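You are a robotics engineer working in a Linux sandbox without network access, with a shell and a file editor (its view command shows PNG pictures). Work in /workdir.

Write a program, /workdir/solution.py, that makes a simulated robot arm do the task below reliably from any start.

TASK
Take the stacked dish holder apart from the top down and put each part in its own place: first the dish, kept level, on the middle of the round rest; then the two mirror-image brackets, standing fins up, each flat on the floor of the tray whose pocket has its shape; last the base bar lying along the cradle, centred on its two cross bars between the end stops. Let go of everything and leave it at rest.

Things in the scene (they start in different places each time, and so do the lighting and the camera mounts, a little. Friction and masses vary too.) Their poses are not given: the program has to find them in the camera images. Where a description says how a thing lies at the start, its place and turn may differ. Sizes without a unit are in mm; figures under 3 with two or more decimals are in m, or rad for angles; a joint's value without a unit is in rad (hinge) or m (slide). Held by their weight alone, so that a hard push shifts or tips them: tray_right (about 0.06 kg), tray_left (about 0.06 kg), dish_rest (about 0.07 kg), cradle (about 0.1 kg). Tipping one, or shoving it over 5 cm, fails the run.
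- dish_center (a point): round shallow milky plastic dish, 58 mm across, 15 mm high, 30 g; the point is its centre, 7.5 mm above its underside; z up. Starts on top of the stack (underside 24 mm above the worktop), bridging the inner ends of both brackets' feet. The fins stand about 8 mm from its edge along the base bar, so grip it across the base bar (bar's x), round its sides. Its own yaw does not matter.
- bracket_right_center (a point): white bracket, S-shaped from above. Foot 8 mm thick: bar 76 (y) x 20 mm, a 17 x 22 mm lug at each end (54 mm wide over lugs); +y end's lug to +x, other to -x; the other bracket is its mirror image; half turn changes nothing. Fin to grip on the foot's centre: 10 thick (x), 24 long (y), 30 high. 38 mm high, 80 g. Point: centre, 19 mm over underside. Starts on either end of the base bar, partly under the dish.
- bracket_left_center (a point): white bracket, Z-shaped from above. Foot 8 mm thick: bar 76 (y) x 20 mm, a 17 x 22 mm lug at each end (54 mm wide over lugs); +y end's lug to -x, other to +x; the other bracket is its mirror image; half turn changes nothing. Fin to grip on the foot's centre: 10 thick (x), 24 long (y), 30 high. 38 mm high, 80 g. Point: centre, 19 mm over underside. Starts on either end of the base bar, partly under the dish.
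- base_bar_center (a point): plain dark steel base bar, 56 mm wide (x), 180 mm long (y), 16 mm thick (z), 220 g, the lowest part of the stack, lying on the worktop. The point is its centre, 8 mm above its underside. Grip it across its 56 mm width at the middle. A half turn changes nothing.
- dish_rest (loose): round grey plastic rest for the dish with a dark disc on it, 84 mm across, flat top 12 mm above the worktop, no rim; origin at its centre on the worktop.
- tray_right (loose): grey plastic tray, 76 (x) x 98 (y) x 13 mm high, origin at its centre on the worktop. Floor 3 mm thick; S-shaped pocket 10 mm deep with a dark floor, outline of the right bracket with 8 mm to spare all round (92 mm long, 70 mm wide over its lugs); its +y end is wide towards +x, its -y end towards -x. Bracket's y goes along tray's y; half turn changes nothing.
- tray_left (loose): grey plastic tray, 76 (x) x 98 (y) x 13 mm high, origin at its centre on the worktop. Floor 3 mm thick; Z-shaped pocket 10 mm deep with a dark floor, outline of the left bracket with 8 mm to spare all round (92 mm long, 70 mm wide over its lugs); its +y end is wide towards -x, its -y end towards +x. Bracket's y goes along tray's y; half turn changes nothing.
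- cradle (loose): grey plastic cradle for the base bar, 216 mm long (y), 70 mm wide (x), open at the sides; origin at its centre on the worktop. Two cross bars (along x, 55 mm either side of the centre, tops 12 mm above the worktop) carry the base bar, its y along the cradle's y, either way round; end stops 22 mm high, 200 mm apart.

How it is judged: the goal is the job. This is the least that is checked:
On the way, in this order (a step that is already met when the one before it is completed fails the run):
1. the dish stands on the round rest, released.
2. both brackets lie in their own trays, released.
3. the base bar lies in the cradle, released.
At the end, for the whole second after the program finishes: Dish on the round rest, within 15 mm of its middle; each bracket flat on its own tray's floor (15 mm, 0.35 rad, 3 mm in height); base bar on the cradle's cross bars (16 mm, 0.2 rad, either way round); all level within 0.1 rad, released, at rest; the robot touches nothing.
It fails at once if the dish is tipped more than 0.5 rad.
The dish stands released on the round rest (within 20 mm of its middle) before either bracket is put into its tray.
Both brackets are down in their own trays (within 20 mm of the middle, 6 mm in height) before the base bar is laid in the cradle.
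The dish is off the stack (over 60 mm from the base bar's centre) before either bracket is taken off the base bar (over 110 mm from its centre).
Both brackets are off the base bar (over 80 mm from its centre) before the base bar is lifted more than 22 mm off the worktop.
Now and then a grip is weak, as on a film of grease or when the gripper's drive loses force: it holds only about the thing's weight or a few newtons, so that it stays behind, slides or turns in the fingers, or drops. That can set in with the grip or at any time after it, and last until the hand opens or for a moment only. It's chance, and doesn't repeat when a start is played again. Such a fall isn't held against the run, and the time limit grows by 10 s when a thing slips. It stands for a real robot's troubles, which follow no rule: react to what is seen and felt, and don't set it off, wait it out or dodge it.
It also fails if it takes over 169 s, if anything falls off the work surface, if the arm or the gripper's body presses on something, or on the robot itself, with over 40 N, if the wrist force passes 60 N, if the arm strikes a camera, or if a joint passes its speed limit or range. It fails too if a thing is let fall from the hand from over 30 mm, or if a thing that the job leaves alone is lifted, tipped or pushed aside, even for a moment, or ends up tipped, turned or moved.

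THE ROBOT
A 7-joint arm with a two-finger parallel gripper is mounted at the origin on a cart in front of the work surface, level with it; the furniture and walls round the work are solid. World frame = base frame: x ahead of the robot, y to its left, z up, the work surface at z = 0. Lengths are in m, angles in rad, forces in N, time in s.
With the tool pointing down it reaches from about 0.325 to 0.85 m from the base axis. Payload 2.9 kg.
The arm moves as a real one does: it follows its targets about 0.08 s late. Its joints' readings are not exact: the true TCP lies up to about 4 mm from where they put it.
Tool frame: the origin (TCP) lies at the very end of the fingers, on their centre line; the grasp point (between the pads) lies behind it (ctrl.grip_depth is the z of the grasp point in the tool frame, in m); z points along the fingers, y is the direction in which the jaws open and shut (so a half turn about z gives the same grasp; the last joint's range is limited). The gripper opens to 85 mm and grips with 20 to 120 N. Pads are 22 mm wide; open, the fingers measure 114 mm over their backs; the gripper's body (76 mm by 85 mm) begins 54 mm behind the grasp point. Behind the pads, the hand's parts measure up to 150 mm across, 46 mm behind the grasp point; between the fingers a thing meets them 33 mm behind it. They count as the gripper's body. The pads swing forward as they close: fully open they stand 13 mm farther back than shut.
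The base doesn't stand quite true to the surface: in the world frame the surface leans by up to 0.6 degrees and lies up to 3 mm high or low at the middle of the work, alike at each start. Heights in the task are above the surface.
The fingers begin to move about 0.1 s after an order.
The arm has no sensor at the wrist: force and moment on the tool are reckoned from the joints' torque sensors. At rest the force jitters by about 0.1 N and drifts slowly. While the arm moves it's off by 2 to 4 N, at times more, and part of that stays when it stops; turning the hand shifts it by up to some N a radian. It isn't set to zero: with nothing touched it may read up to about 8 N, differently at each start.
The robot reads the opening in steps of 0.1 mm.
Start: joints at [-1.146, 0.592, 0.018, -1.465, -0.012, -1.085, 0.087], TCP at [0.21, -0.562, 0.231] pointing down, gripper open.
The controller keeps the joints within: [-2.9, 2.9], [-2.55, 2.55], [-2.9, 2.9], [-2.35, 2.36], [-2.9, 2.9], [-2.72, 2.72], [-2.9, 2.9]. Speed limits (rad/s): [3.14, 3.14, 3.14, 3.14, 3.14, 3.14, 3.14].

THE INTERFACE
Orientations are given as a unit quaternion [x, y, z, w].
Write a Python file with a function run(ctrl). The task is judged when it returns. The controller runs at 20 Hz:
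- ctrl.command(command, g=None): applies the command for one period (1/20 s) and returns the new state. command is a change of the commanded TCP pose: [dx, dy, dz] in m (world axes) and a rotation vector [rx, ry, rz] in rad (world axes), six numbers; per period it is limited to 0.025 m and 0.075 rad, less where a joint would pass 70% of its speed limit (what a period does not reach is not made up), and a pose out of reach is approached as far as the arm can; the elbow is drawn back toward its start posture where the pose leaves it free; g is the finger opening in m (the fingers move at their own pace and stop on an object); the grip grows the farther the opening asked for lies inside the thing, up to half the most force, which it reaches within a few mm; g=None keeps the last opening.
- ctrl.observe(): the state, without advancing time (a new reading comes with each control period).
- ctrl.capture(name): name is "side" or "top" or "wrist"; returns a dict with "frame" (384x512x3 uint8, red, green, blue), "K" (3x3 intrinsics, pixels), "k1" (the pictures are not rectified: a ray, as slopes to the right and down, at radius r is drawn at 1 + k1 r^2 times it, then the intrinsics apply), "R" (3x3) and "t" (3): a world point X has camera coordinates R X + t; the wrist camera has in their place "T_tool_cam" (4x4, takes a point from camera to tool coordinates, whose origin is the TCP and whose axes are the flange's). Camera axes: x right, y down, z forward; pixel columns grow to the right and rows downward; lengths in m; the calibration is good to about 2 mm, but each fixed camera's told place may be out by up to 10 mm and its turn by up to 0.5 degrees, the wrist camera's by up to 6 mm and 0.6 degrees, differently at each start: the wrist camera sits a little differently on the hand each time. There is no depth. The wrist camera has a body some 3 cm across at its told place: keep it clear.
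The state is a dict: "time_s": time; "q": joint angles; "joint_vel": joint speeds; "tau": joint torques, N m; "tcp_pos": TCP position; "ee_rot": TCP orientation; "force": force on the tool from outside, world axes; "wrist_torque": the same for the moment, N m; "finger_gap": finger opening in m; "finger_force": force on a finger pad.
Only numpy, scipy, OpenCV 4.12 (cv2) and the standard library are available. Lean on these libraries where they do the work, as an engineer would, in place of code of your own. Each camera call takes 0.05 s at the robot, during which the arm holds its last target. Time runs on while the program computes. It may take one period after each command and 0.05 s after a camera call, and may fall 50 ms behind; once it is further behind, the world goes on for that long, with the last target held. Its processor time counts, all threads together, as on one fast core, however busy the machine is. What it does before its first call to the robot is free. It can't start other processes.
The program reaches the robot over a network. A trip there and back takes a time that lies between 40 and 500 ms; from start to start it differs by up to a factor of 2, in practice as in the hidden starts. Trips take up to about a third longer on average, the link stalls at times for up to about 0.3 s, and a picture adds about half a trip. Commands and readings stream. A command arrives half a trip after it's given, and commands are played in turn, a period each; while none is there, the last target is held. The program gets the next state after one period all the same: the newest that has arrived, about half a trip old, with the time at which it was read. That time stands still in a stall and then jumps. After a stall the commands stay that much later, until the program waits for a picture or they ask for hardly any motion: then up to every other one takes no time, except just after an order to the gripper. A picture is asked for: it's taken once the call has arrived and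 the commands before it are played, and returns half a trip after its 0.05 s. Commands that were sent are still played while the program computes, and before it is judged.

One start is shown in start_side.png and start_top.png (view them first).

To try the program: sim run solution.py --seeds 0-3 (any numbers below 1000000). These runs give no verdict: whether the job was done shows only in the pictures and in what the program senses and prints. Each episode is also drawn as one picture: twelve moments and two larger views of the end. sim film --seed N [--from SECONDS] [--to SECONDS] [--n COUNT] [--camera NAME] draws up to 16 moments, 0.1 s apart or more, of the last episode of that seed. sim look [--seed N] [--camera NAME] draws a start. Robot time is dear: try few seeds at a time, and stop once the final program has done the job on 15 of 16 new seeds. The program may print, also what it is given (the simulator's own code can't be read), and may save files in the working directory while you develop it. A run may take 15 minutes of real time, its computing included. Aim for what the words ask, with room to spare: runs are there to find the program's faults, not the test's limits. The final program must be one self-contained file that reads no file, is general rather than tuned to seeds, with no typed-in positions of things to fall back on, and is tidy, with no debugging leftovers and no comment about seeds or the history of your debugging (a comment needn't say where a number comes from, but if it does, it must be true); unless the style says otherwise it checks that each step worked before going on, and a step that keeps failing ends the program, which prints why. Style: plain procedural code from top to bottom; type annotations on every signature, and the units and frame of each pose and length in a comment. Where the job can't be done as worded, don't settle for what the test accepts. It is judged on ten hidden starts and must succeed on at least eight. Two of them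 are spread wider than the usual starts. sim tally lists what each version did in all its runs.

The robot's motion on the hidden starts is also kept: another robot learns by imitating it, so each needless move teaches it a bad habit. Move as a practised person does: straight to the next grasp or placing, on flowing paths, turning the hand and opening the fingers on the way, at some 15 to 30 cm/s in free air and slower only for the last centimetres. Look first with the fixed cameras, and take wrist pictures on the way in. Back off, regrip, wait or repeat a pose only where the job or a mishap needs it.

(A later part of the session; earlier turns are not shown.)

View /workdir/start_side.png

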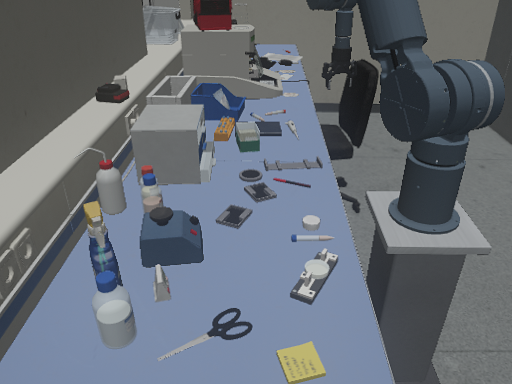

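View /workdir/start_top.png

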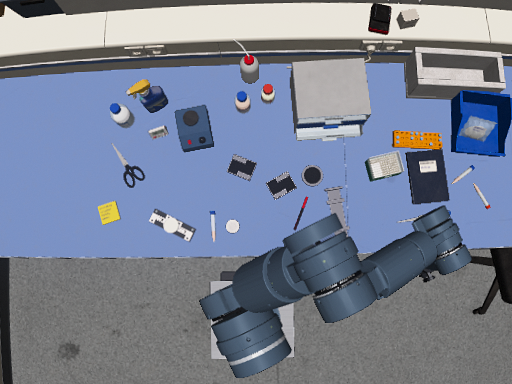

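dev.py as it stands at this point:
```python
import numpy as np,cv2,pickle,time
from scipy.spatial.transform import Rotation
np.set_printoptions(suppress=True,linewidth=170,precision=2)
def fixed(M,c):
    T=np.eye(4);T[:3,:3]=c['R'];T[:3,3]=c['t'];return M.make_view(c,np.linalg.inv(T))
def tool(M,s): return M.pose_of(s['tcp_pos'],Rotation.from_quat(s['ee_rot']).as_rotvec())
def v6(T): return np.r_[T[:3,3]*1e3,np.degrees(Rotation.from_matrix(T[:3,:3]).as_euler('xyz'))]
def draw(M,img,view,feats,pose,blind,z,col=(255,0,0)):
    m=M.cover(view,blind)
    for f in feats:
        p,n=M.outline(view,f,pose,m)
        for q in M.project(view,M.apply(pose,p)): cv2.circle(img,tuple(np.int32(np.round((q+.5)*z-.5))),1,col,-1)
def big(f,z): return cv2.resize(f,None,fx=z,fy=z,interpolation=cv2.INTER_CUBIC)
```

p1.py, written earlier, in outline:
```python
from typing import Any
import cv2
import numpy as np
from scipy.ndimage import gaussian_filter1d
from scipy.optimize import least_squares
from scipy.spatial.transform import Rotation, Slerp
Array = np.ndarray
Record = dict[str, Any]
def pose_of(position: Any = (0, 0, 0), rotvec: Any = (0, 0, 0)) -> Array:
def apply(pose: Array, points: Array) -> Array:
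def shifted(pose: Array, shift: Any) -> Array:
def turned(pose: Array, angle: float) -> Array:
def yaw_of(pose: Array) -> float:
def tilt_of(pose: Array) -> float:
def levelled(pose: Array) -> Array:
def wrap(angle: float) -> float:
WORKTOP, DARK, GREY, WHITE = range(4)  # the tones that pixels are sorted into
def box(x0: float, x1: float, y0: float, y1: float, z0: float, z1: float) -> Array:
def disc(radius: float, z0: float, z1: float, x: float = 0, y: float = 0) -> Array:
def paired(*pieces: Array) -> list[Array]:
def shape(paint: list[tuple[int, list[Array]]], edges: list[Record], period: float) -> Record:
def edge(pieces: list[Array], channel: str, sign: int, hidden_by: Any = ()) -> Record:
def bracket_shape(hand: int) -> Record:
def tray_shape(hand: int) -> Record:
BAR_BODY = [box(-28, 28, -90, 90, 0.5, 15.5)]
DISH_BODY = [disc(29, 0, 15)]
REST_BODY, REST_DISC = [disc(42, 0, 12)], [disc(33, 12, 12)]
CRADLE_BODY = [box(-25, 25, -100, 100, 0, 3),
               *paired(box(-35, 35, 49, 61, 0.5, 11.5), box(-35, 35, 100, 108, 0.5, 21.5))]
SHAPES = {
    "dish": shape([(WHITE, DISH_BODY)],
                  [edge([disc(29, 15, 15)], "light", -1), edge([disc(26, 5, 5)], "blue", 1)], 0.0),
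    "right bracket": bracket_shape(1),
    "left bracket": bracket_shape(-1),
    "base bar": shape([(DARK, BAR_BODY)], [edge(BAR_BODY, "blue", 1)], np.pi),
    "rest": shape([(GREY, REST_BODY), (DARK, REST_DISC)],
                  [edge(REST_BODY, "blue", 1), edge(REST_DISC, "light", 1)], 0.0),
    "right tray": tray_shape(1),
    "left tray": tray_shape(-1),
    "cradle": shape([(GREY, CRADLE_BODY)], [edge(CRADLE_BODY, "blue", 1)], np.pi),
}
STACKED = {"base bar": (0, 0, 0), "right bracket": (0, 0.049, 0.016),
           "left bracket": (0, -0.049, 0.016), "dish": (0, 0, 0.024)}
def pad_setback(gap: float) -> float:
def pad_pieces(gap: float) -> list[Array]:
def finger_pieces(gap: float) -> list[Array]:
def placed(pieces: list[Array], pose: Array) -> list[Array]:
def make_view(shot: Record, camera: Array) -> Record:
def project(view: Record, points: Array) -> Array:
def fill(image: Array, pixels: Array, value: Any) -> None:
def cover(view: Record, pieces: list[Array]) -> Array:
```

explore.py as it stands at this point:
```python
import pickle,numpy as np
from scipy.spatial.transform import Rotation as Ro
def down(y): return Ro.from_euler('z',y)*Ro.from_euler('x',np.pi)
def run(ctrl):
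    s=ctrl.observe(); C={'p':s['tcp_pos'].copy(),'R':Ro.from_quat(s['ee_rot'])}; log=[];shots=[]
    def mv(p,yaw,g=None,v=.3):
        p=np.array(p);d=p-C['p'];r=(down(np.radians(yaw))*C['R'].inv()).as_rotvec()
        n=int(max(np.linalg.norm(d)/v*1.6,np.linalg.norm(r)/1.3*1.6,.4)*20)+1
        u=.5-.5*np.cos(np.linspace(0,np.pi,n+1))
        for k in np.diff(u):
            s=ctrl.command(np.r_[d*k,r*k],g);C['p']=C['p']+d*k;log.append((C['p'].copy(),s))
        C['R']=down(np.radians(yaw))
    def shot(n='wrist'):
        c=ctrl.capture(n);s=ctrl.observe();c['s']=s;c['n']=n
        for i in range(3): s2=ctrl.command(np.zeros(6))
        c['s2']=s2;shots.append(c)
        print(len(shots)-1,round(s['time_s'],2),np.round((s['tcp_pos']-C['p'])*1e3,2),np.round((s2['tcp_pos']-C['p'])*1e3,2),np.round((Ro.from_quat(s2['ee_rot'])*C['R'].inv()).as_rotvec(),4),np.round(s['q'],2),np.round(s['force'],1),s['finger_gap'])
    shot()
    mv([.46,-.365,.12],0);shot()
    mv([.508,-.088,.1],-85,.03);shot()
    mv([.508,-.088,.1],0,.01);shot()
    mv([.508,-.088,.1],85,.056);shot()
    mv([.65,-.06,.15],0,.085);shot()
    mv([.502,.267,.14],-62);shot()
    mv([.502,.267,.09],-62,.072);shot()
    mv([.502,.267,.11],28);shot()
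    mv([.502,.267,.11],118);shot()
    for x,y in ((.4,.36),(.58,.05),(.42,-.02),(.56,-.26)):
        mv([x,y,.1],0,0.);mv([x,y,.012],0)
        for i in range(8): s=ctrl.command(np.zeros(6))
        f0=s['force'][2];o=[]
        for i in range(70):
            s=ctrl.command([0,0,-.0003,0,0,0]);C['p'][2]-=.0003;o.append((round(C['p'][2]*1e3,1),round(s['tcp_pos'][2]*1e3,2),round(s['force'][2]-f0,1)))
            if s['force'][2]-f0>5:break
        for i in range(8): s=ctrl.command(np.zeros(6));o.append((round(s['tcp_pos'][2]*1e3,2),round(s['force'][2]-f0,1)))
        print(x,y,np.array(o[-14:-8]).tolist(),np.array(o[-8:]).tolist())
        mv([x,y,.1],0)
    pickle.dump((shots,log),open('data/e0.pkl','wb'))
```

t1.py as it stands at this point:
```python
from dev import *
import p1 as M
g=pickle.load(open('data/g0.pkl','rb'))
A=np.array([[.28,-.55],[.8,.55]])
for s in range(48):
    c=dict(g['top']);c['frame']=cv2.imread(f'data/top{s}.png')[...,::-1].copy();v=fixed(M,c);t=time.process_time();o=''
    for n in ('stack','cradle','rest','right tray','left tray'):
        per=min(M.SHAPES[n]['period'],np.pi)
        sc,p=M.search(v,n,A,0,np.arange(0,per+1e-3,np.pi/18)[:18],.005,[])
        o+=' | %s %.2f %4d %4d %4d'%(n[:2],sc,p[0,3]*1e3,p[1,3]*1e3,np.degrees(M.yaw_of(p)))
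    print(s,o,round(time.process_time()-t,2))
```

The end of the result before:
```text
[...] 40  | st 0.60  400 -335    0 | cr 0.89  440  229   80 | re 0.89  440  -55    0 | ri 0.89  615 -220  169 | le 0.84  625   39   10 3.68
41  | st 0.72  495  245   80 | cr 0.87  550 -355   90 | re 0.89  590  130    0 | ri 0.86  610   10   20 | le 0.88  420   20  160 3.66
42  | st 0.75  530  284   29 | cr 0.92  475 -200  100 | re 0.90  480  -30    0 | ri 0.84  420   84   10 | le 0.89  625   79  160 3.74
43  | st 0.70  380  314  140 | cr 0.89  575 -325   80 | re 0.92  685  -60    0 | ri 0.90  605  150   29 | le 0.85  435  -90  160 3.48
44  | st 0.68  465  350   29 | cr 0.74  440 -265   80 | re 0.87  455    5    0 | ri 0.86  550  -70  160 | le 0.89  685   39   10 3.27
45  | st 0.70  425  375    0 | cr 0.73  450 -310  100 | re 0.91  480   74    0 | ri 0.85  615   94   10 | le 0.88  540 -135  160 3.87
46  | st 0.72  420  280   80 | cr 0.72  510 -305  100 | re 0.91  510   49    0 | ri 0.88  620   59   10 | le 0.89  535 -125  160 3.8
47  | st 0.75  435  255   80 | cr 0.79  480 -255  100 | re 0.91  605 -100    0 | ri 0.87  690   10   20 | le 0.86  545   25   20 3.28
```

```bash
cd /workdir; cat > t2.py <<'E'
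from dev import *
import p1 as M
S,l=pickle.load(open('data/e0.pkl','rb'))
G={1:[('cradle',.46,-.365,100)],2:[('right tray',.51,-.09,10)],3:[('right tray',.51,-.09,10)],4:[('right tray',.51,-.09,10)],5:[('rest',.69,.025,0),('left tray',.68,-.11,10),('right tray',.51,-.09,10)]}
for i in (6,7,8,9):G[i]=[('stack',.5,.26,29)]
ims=[]
SP=[.005,.005,.01,.015,.015,.1]
for i in range(10):
    c=S[i];T=M.pose_of(c['s']['tcp_pos'],Rotation.from_quat(c['s']['ee_rot']).as_rotvec());gap=c['s']['finger_gap']
    X=np.array(c['T_tool_cam']);v=M.make_view(c,T@X);img=big(c['frame'],2)
    F=[M.edge(M.pad_pieces(gap),'light',1,M.finger_pieces(gap))]
    sh,P=M.fit(v,F,T,[.004]*3+[.0005]*3,[],(14,7,3,2))
    print(i,'pads',round(gap,3),round(sh,2),v6(np.linalg.inv(T)@P))
    draw(M,img,v,F,P,[],2,(0,255,0))
    if i==0: D=np.linalg.inv(P)@T
    for p in M.placed(M.finger_pieces(gap),P): cv2.polylines(img,[cv2.convexHull(np.int32(M.project(v,p)*2))],True,(255,255,0))
    v=M.make_view(c,T@D@X);blind=M.placed(M.pad_pieces(gap)+M.finger_pieces(gap),T)
    for n,x,y,a in G.get(i,[]):
        t=time.process_time();yaws=np.radians(a+np.arange(-12,13,4))
        if n=='stack':yaws=np.r_[yaws,yaws+np.pi]
        sc,p=M.search(v,n,np.array([[x-.03,y-.03],[x+.03,y+.03]]),0,yaws,.003,blind);t1=time.process_time()
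        if n=='stack':
            P={k:p@M.pose_of(a) for k,a in M.STACKED.items()}
            for k in P:
                b=blind+[q for j in P if P[j][2,3]>P[k][2,3]+.004 for q in M.placed(M.SHAPES[j]['solid'],P[j])]
                t1=time.process_time();sh,P[k]=M.fit(v,M.SHAPES[k]['edges'],P[k],SP,b)
                if k=='base bar': P={j:P[k]@M.pose_of(a) for j,a in M.STACKED.items()}
                print('    ',k,round(sc,2),round(sh,2),v6(P[k]),v6(np.linalg.inv(P['base bar'])@P[k]),round(time.process_time()-t1,3));draw(M,img,v,M.SHAPES[k]['edges'],P[k],b,2)
        else:
            sh,q=M.fit(v,M.SHAPES[n]['edges'],p,SP,blind);print('    ',n,round(sc,2),round(sh,2),v6(p),v6(q),round(t1-t,3),round(time.process_time()-t1,3));draw(M,img,v,M.SHAPES[n]['edges'],q,blind,2)
    ims.append(img)
cv2.imwrite('m.png',np.vstack([np.hstack([ims[1],ims[2]]),np.hstack([ims[5],ims[7]])])[...,::-1])
E
python3 t2.py
```

View /workdir/m.png

```text
0 pads 0.085 0.57 [-3.04  2.09 -2.62 -0.    0.    0.  ]
1 pads 0.085 0.55 [-3.    2.07 -2.53 -0.    0.   -0.  ]
     cradle 0.86 0.93 [ 457. -362.    0.    0.    0.  100.] [ 459.65 -360.77   -1.67    0.14   -0.47   98.64] 0.136 0.062
2 pads 0.03 0.61 [-3.15  2.07 -2.5   0.    0.   -0.  ]
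     right tray 0.82 1.0 [504. -84.   0.   0.   0.   6.] [503.53 -83.07  -2.35   0.13  -0.03   5.87] 0.115 0.052
3 pads 0.01 0.0 [ 0.  0.  0.  0.  0. -0.]
     right tray 0.82 1.0 [501. -84.   0.   0.   0.   6.] [501.49 -84.24  -1.76   0.52   0.11   7.3 ] 0.119 0.057
4 pads 0.056 0.62 [-3.03  2.07 -2.52  0.    0.   -0.  ]
     right tray 0.87 1.0 [501. -90.   0.   0.   0.   6.] [499.82 -88.38  -1.32   0.13   0.64   7.09] 0.12 0.054
5 pads 0.085 0.6 [-3.29  2.08 -2.32  0.    0.   -0.  ]
     rest 0.93 1.0 [681.  28.   0.   0.   0.   4.] [680.68  29.01  -3.76   0.43   0.46   5.23] 0.107 0.066
     left tray 0.9 1.0 [ 668. -104.    0.    0.    0.   10.] [ 668.07 -104.04   -3.52    0.35   -0.01   10.11] 0.109 0.029
     right tray 0.83 1.0 [498. -81.   0.   0.   0.   6.] [498.72 -82.04  -0.6    0.55   0.25   6.07] 0.113 0.05
6 pads 0.085 0.6 [-3.32  2.08 -2.31  0.    0.   -0.  ]
     base bar 0.77 1.0 [490.78 268.88  -5.11   0.39   0.05  29.04] [ 0. -0.  0.  0.  0.  0.] 0.058
     right bracket 0.77 0.86 [465.97 315.53   8.23   0.49  -1.23  30.38] [ 0.94 52.91 12.99  0.1  -1.27  1.35] 0.073
     left bracket 0.77 0.84 [513.9  225.4    7.35   0.11  -0.7   30.22] [ -0.9  -49.15  12.8   -0.28  -0.74   1.18] 0.067
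     dish 0.77 0.72 [493.   265.49  28.89   1.32   0.25  29.44] [ 0.26 -3.81 34.03  0.93  0.2   0.39] 0.033
7 pads 0.072 0.58 [-3.37  2.06 -2.56  0.    0.   -0.  ]
     base bar 0.71 1.0 [486.92 265.49 -10.15   0.51   0.07  29.65] [-0. -0.  0.  0.  0.  0.] 0.053
     right bracket 0.71 0.82 [461.18 312.59   2.32   0.69  -0.53  30.98] [ 0.91 53.78 12.    0.18 -0.59  1.34] 0.081
     left bracket 0.71 0.88 [510.54 222.06   3.05   0.2    0.51  30.82] [ -0.97 -49.3   13.64  -0.31   0.46   1.17] 0.089
     dish 0.71 0.71 [489.36 262.35  21.78   1.42   0.51  31.1 ] [ 0.53 -3.65 31.96  0.9   0.45  1.45] 0.067
8 pads 0.072 0.47 [ 1.29  2.05 -2.48 -0.   -0.    0.  ]
     base bar 0.71 0.99 [484.91 265.63  -5.49   0.43  -0.46  30.45] [ 0.  0.  0. -0.  0.  0.] 0.069
     right bracket 0.71 1.0 [460.9  309.88  11.93   0.51   0.48  31.97] [ 1.87 50.45 17.03  0.09  0.95  1.51] 0.078
     left bracket 0.71 0.99 [510.18 222.31  10.9    0.92   0.55  31.36] [ -0.04 -50.02  16.76   0.5    1.02   0.9 ] 0.071
     dish 0.71 0.59 [490.63 266.46  30.16   0.49   0.81  27.62] [ 5.64 -1.91 35.63  0.04  1.25 -2.84] 0.061
9 pads 0.072 0.58 [-3.38  2.06 -2.58  0.    0.   -0.  ]
     base bar 0.74 1.0 [486.66 261.03  -3.34  -0.51   0.12  30.17] [ 0. -0.  0. -0.  0. -0.] 0.053
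     right bracket 0.74 0.91 [462.07 305.2    9.72  -0.53   1.07  31.38] [ 0.91 50.43 13.51 -0.02  0.94  1.21] 0.073
     left bracket 0.74 0.87 [511.66 216.29  10.12  -0.57   0.6   31.07] [ -0.9  -51.36  13.01  -0.07   0.47   0.91] 0.04
     dish 0.74 0.76 [486.79 262.62  28.94  -1.3    1.25  31.26] [ 0.84  1.02 32.29 -0.79  1.12  1.11] 0.046
```

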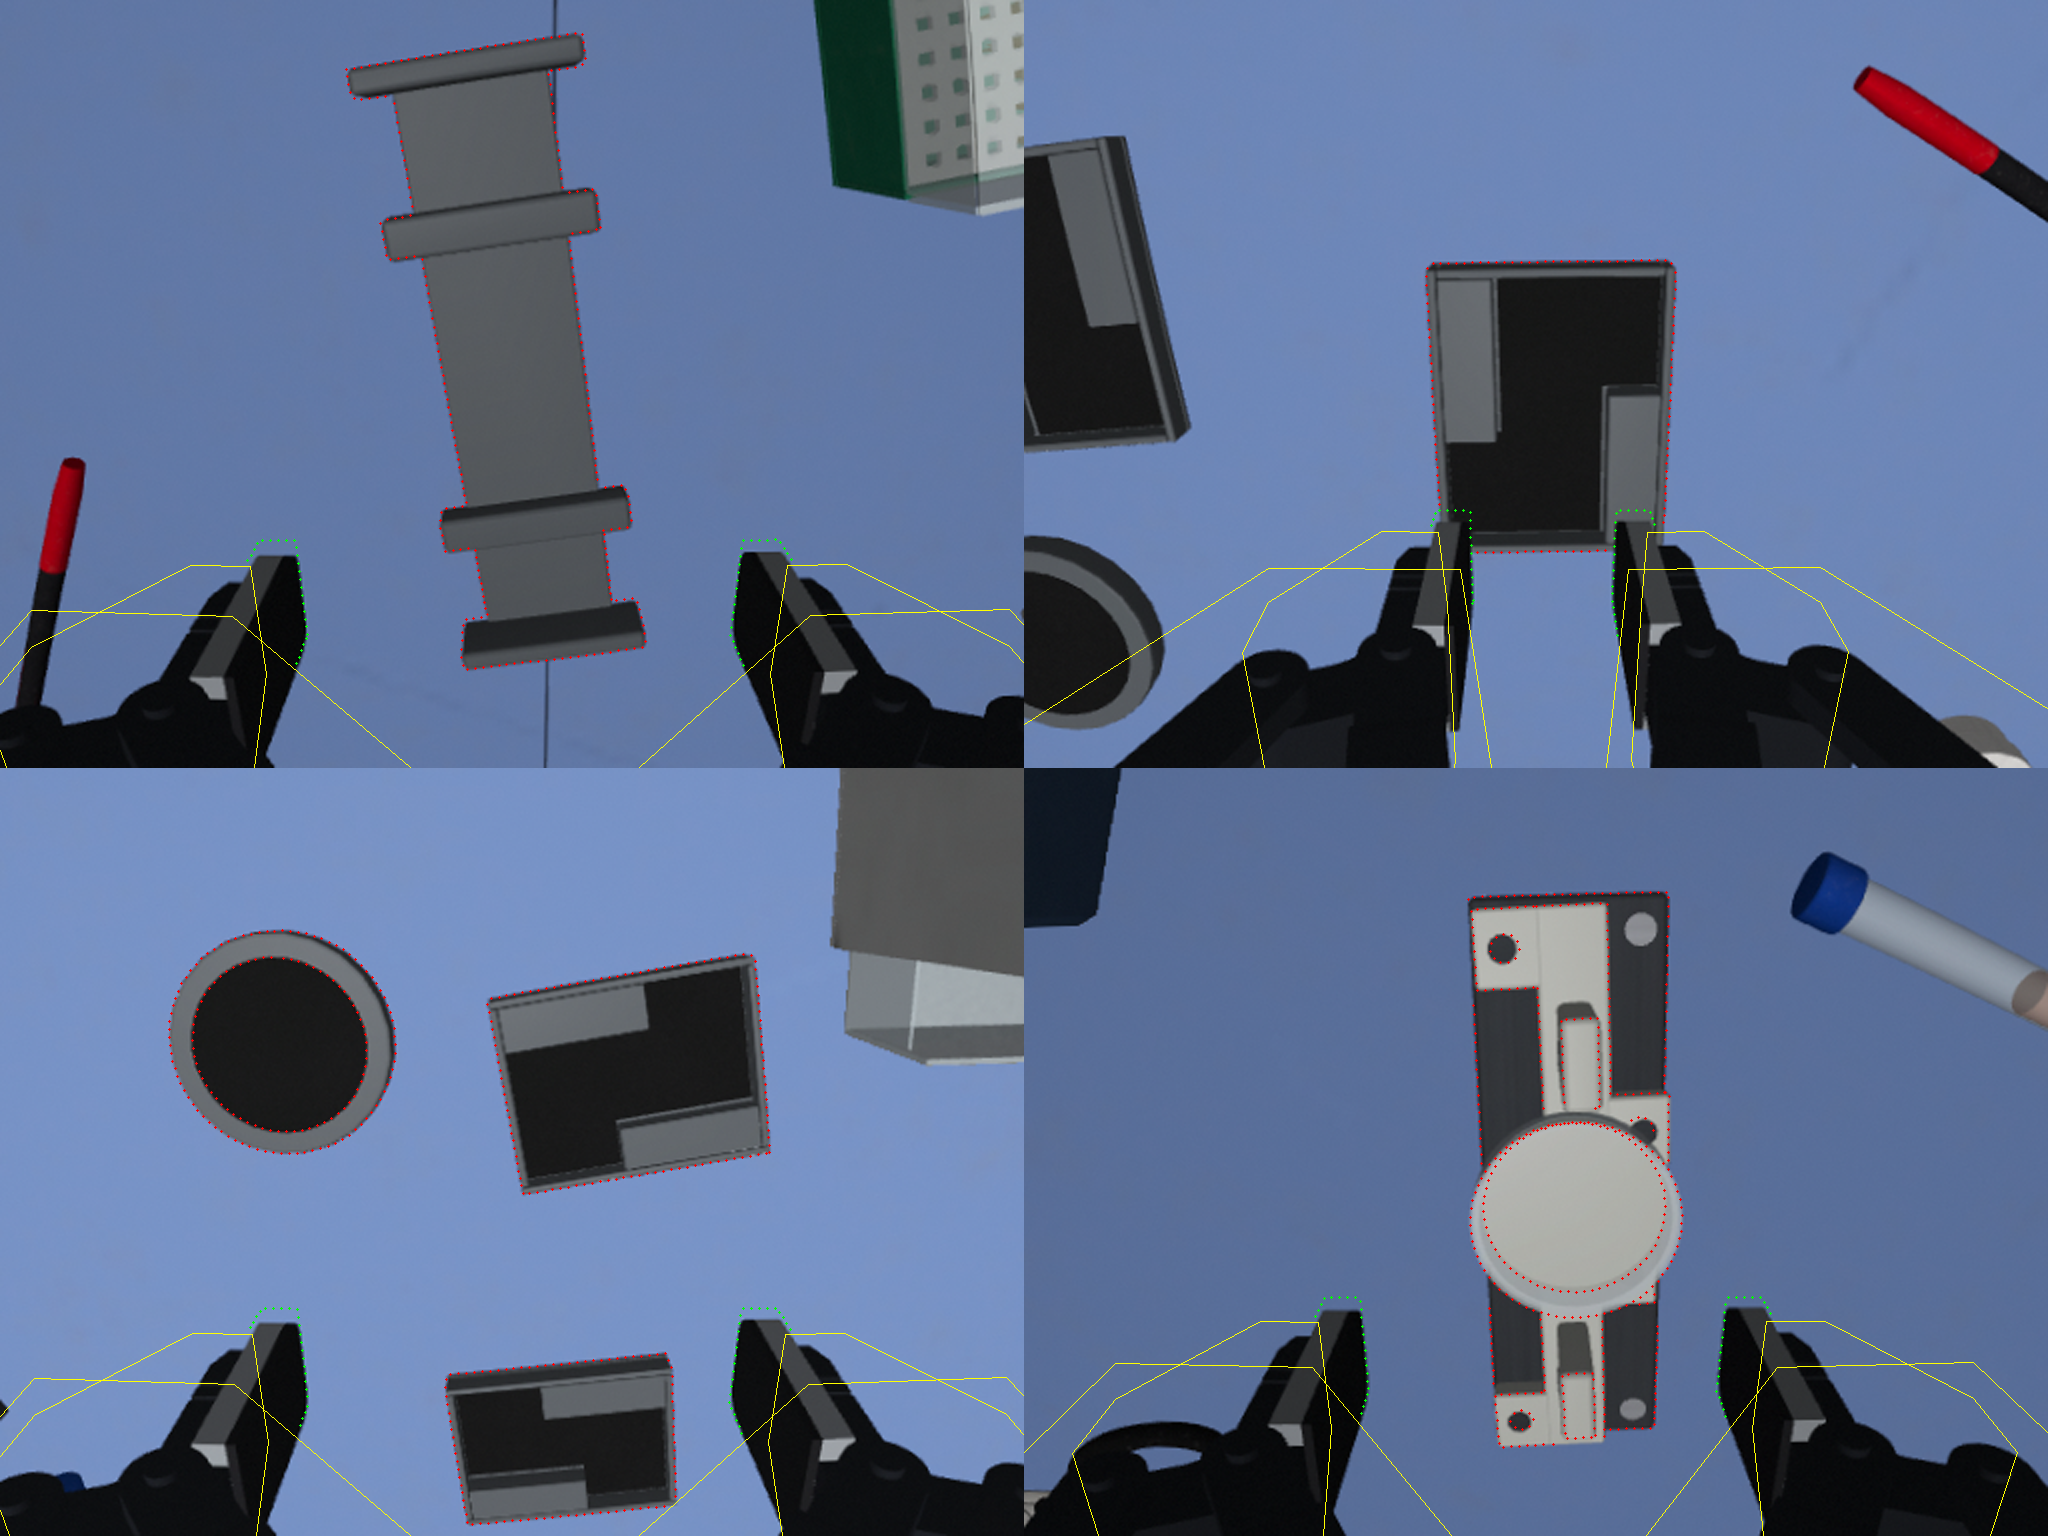

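```bash
cd /workdir; cat > t3.py <<'E'
from dev import *
import p1 as M
from scipy.optimize import least_squares
S,l=pickle.load(open('data/e0.pkl','rb'))
obs=[]
G={2:[('right tray',.502,-.085,6)],3:[('right tray',.502,-.085,6)],4:[('right tray',.5,-.088,7)],5:[('right tray',.499,-.082,6)],8:[('base bar',.485,.2655,30)],9:[('base bar',.4866,.261,30)],6:[('base bar',.49,.268,29)]}
del G[6]
X=np.array(S[0]['T_tool_cam'])
for i in G:
    c=S[i];T=tool(M,c['s']);v=M.make_view(c,T@M.pose_of((.003,-.002,.0025))@X);gap=c['s']['finger_gap']
    for n,x,y,a in G[i]:
        p=M.pose_of((x,y,-.002),(0,0,np.radians(a)));b=M.placed(M.pad_pieces(gap)+M.finger_pieces(gap),T)
        if n=='base bar': b+=M.placed(M.SHAPES['stack']['solid'][1:],p)
        sh,q=M.fit(v,M.SHAPES[n]['edges'],p,[.005,.005,.01,.03,.03,.1],b)
        pts,nr=M.outline(v,M.SHAPES[n]['edges'][0],q,M.cover(v,b));px=M.project(v,M.apply(q,pts))
        obs.append((v,T,n=='base bar',pts,px,nr,q))
def res(x):
    r=[x[:3]/.005,x[3:6]/.007]
    for v,T,k,pts,px,nr,q in obs:
        w=dict(v);w['from_world']=np.linalg.inv(T@M.pose_of(x[:3])@X@M.pose_of(rotvec=x[3:6]))
        o=x[6+6*k:12+6*k];r.append(((M.project(w,M.apply(M.pose_of(o[:3],o[3:]),pts))-px)*nr).sum(1))
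    return np.concatenate(r)
x=least_squares(res,np.r_[np.zeros(6),.5,-.085,0,0,0,.1,.485,.263,0,0,0,.52]);print(x.x*1e3,np.std(x.fun))
z=8
o=[]
for i in (0,4,2):
    f=S[i]['frame'];g=S[i]['s']['finger_gap'];u=int(255+g*1350)
    o.append(big(np.uint8(255*(f[250:384,u-10:u+70]/255)**.5),z));print(i,g,u-10)
cv2.imwrite('m.png',np.hstack(o)[...,::-1])
# predicted corners
for i in (0,4,2):
    g=S[i]['s']['finger_gap'];v=M.make_view(S[i],M.pose_of(x.x[:3])@X@M.pose_of(rotvec=x.x[3:6]));u=int(255+g*1350)-10
    P=M.pad_pieces(g)
    for p in P:
        q=M.project(v,p)
        if q[0,0]>255: print(np.c_[p*1e3,(q-[u,250]+.5)*z+[640*(0,4,2).index(i),0]])
E
python3 t3.py
```

View /workdir/m.png

```text
[  1.41  -4.96 -17.03  14.56  19.03  -3.49 502.3  -86.21  16.8   -4.35 -11.67 127.47 488.04 263.93  13.05   0.21 -29.58 539.06] 0.8501290310225437
0 0.08535 360
4 0.05594999999999999 320
2 0.03 285
[[-11.    42.67 -13.3  -55.46 345.06]
 [-11.    49.67 -13.3   66.7  343.29]
 [ 11.    42.67 -13.3  -15.88  -7.14]
 [ 11.    49.67 -13.3  111.67  -8.02]
 [-11.    42.67 -50.8  152.42 805.93]
 [-11.    49.67 -50.8  303.21 801.17]
 [ 11.    42.67 -50.8  218.25 391.02]
 [ 11.    49.67 -50.8  377.83 387.69]]
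[[-11.    27.97  -4.39 618.72 263.14]
 [-11.    34.98  -4.39 736.98 262.14]
 [ 11.    27.97  -4.39 643.86 -77.54]
 [ 11.    34.98  -4.39 767.17 -77.91]
 [-11.    27.97 -41.89 750.1  683.79]
 [-11.    34.98 -41.89 895.82 681.02]
 [ 11.    27.97 -41.89 790.81 282.69]
 [ 11.    34.98 -41.89 944.71 280.91]]
[[ -11.     15.     -0.71 1311.9   231.56]
 [ -11.     22.     -0.71 1428.92  230.98]
 [  11.     15.     -0.71 1326.9  -104.89]
 [  11.     22.     -0.71 1448.86 -105.  ]
 [ -11.     15.    -38.21 1388.03  637.64]
 [ -11.     22.    -38.21 1532.22  635.92]
 [  11.     15.    -38.21 1411.88  241.65]
 [  11.     22.    -38.21 1564.09  240.64]]
```

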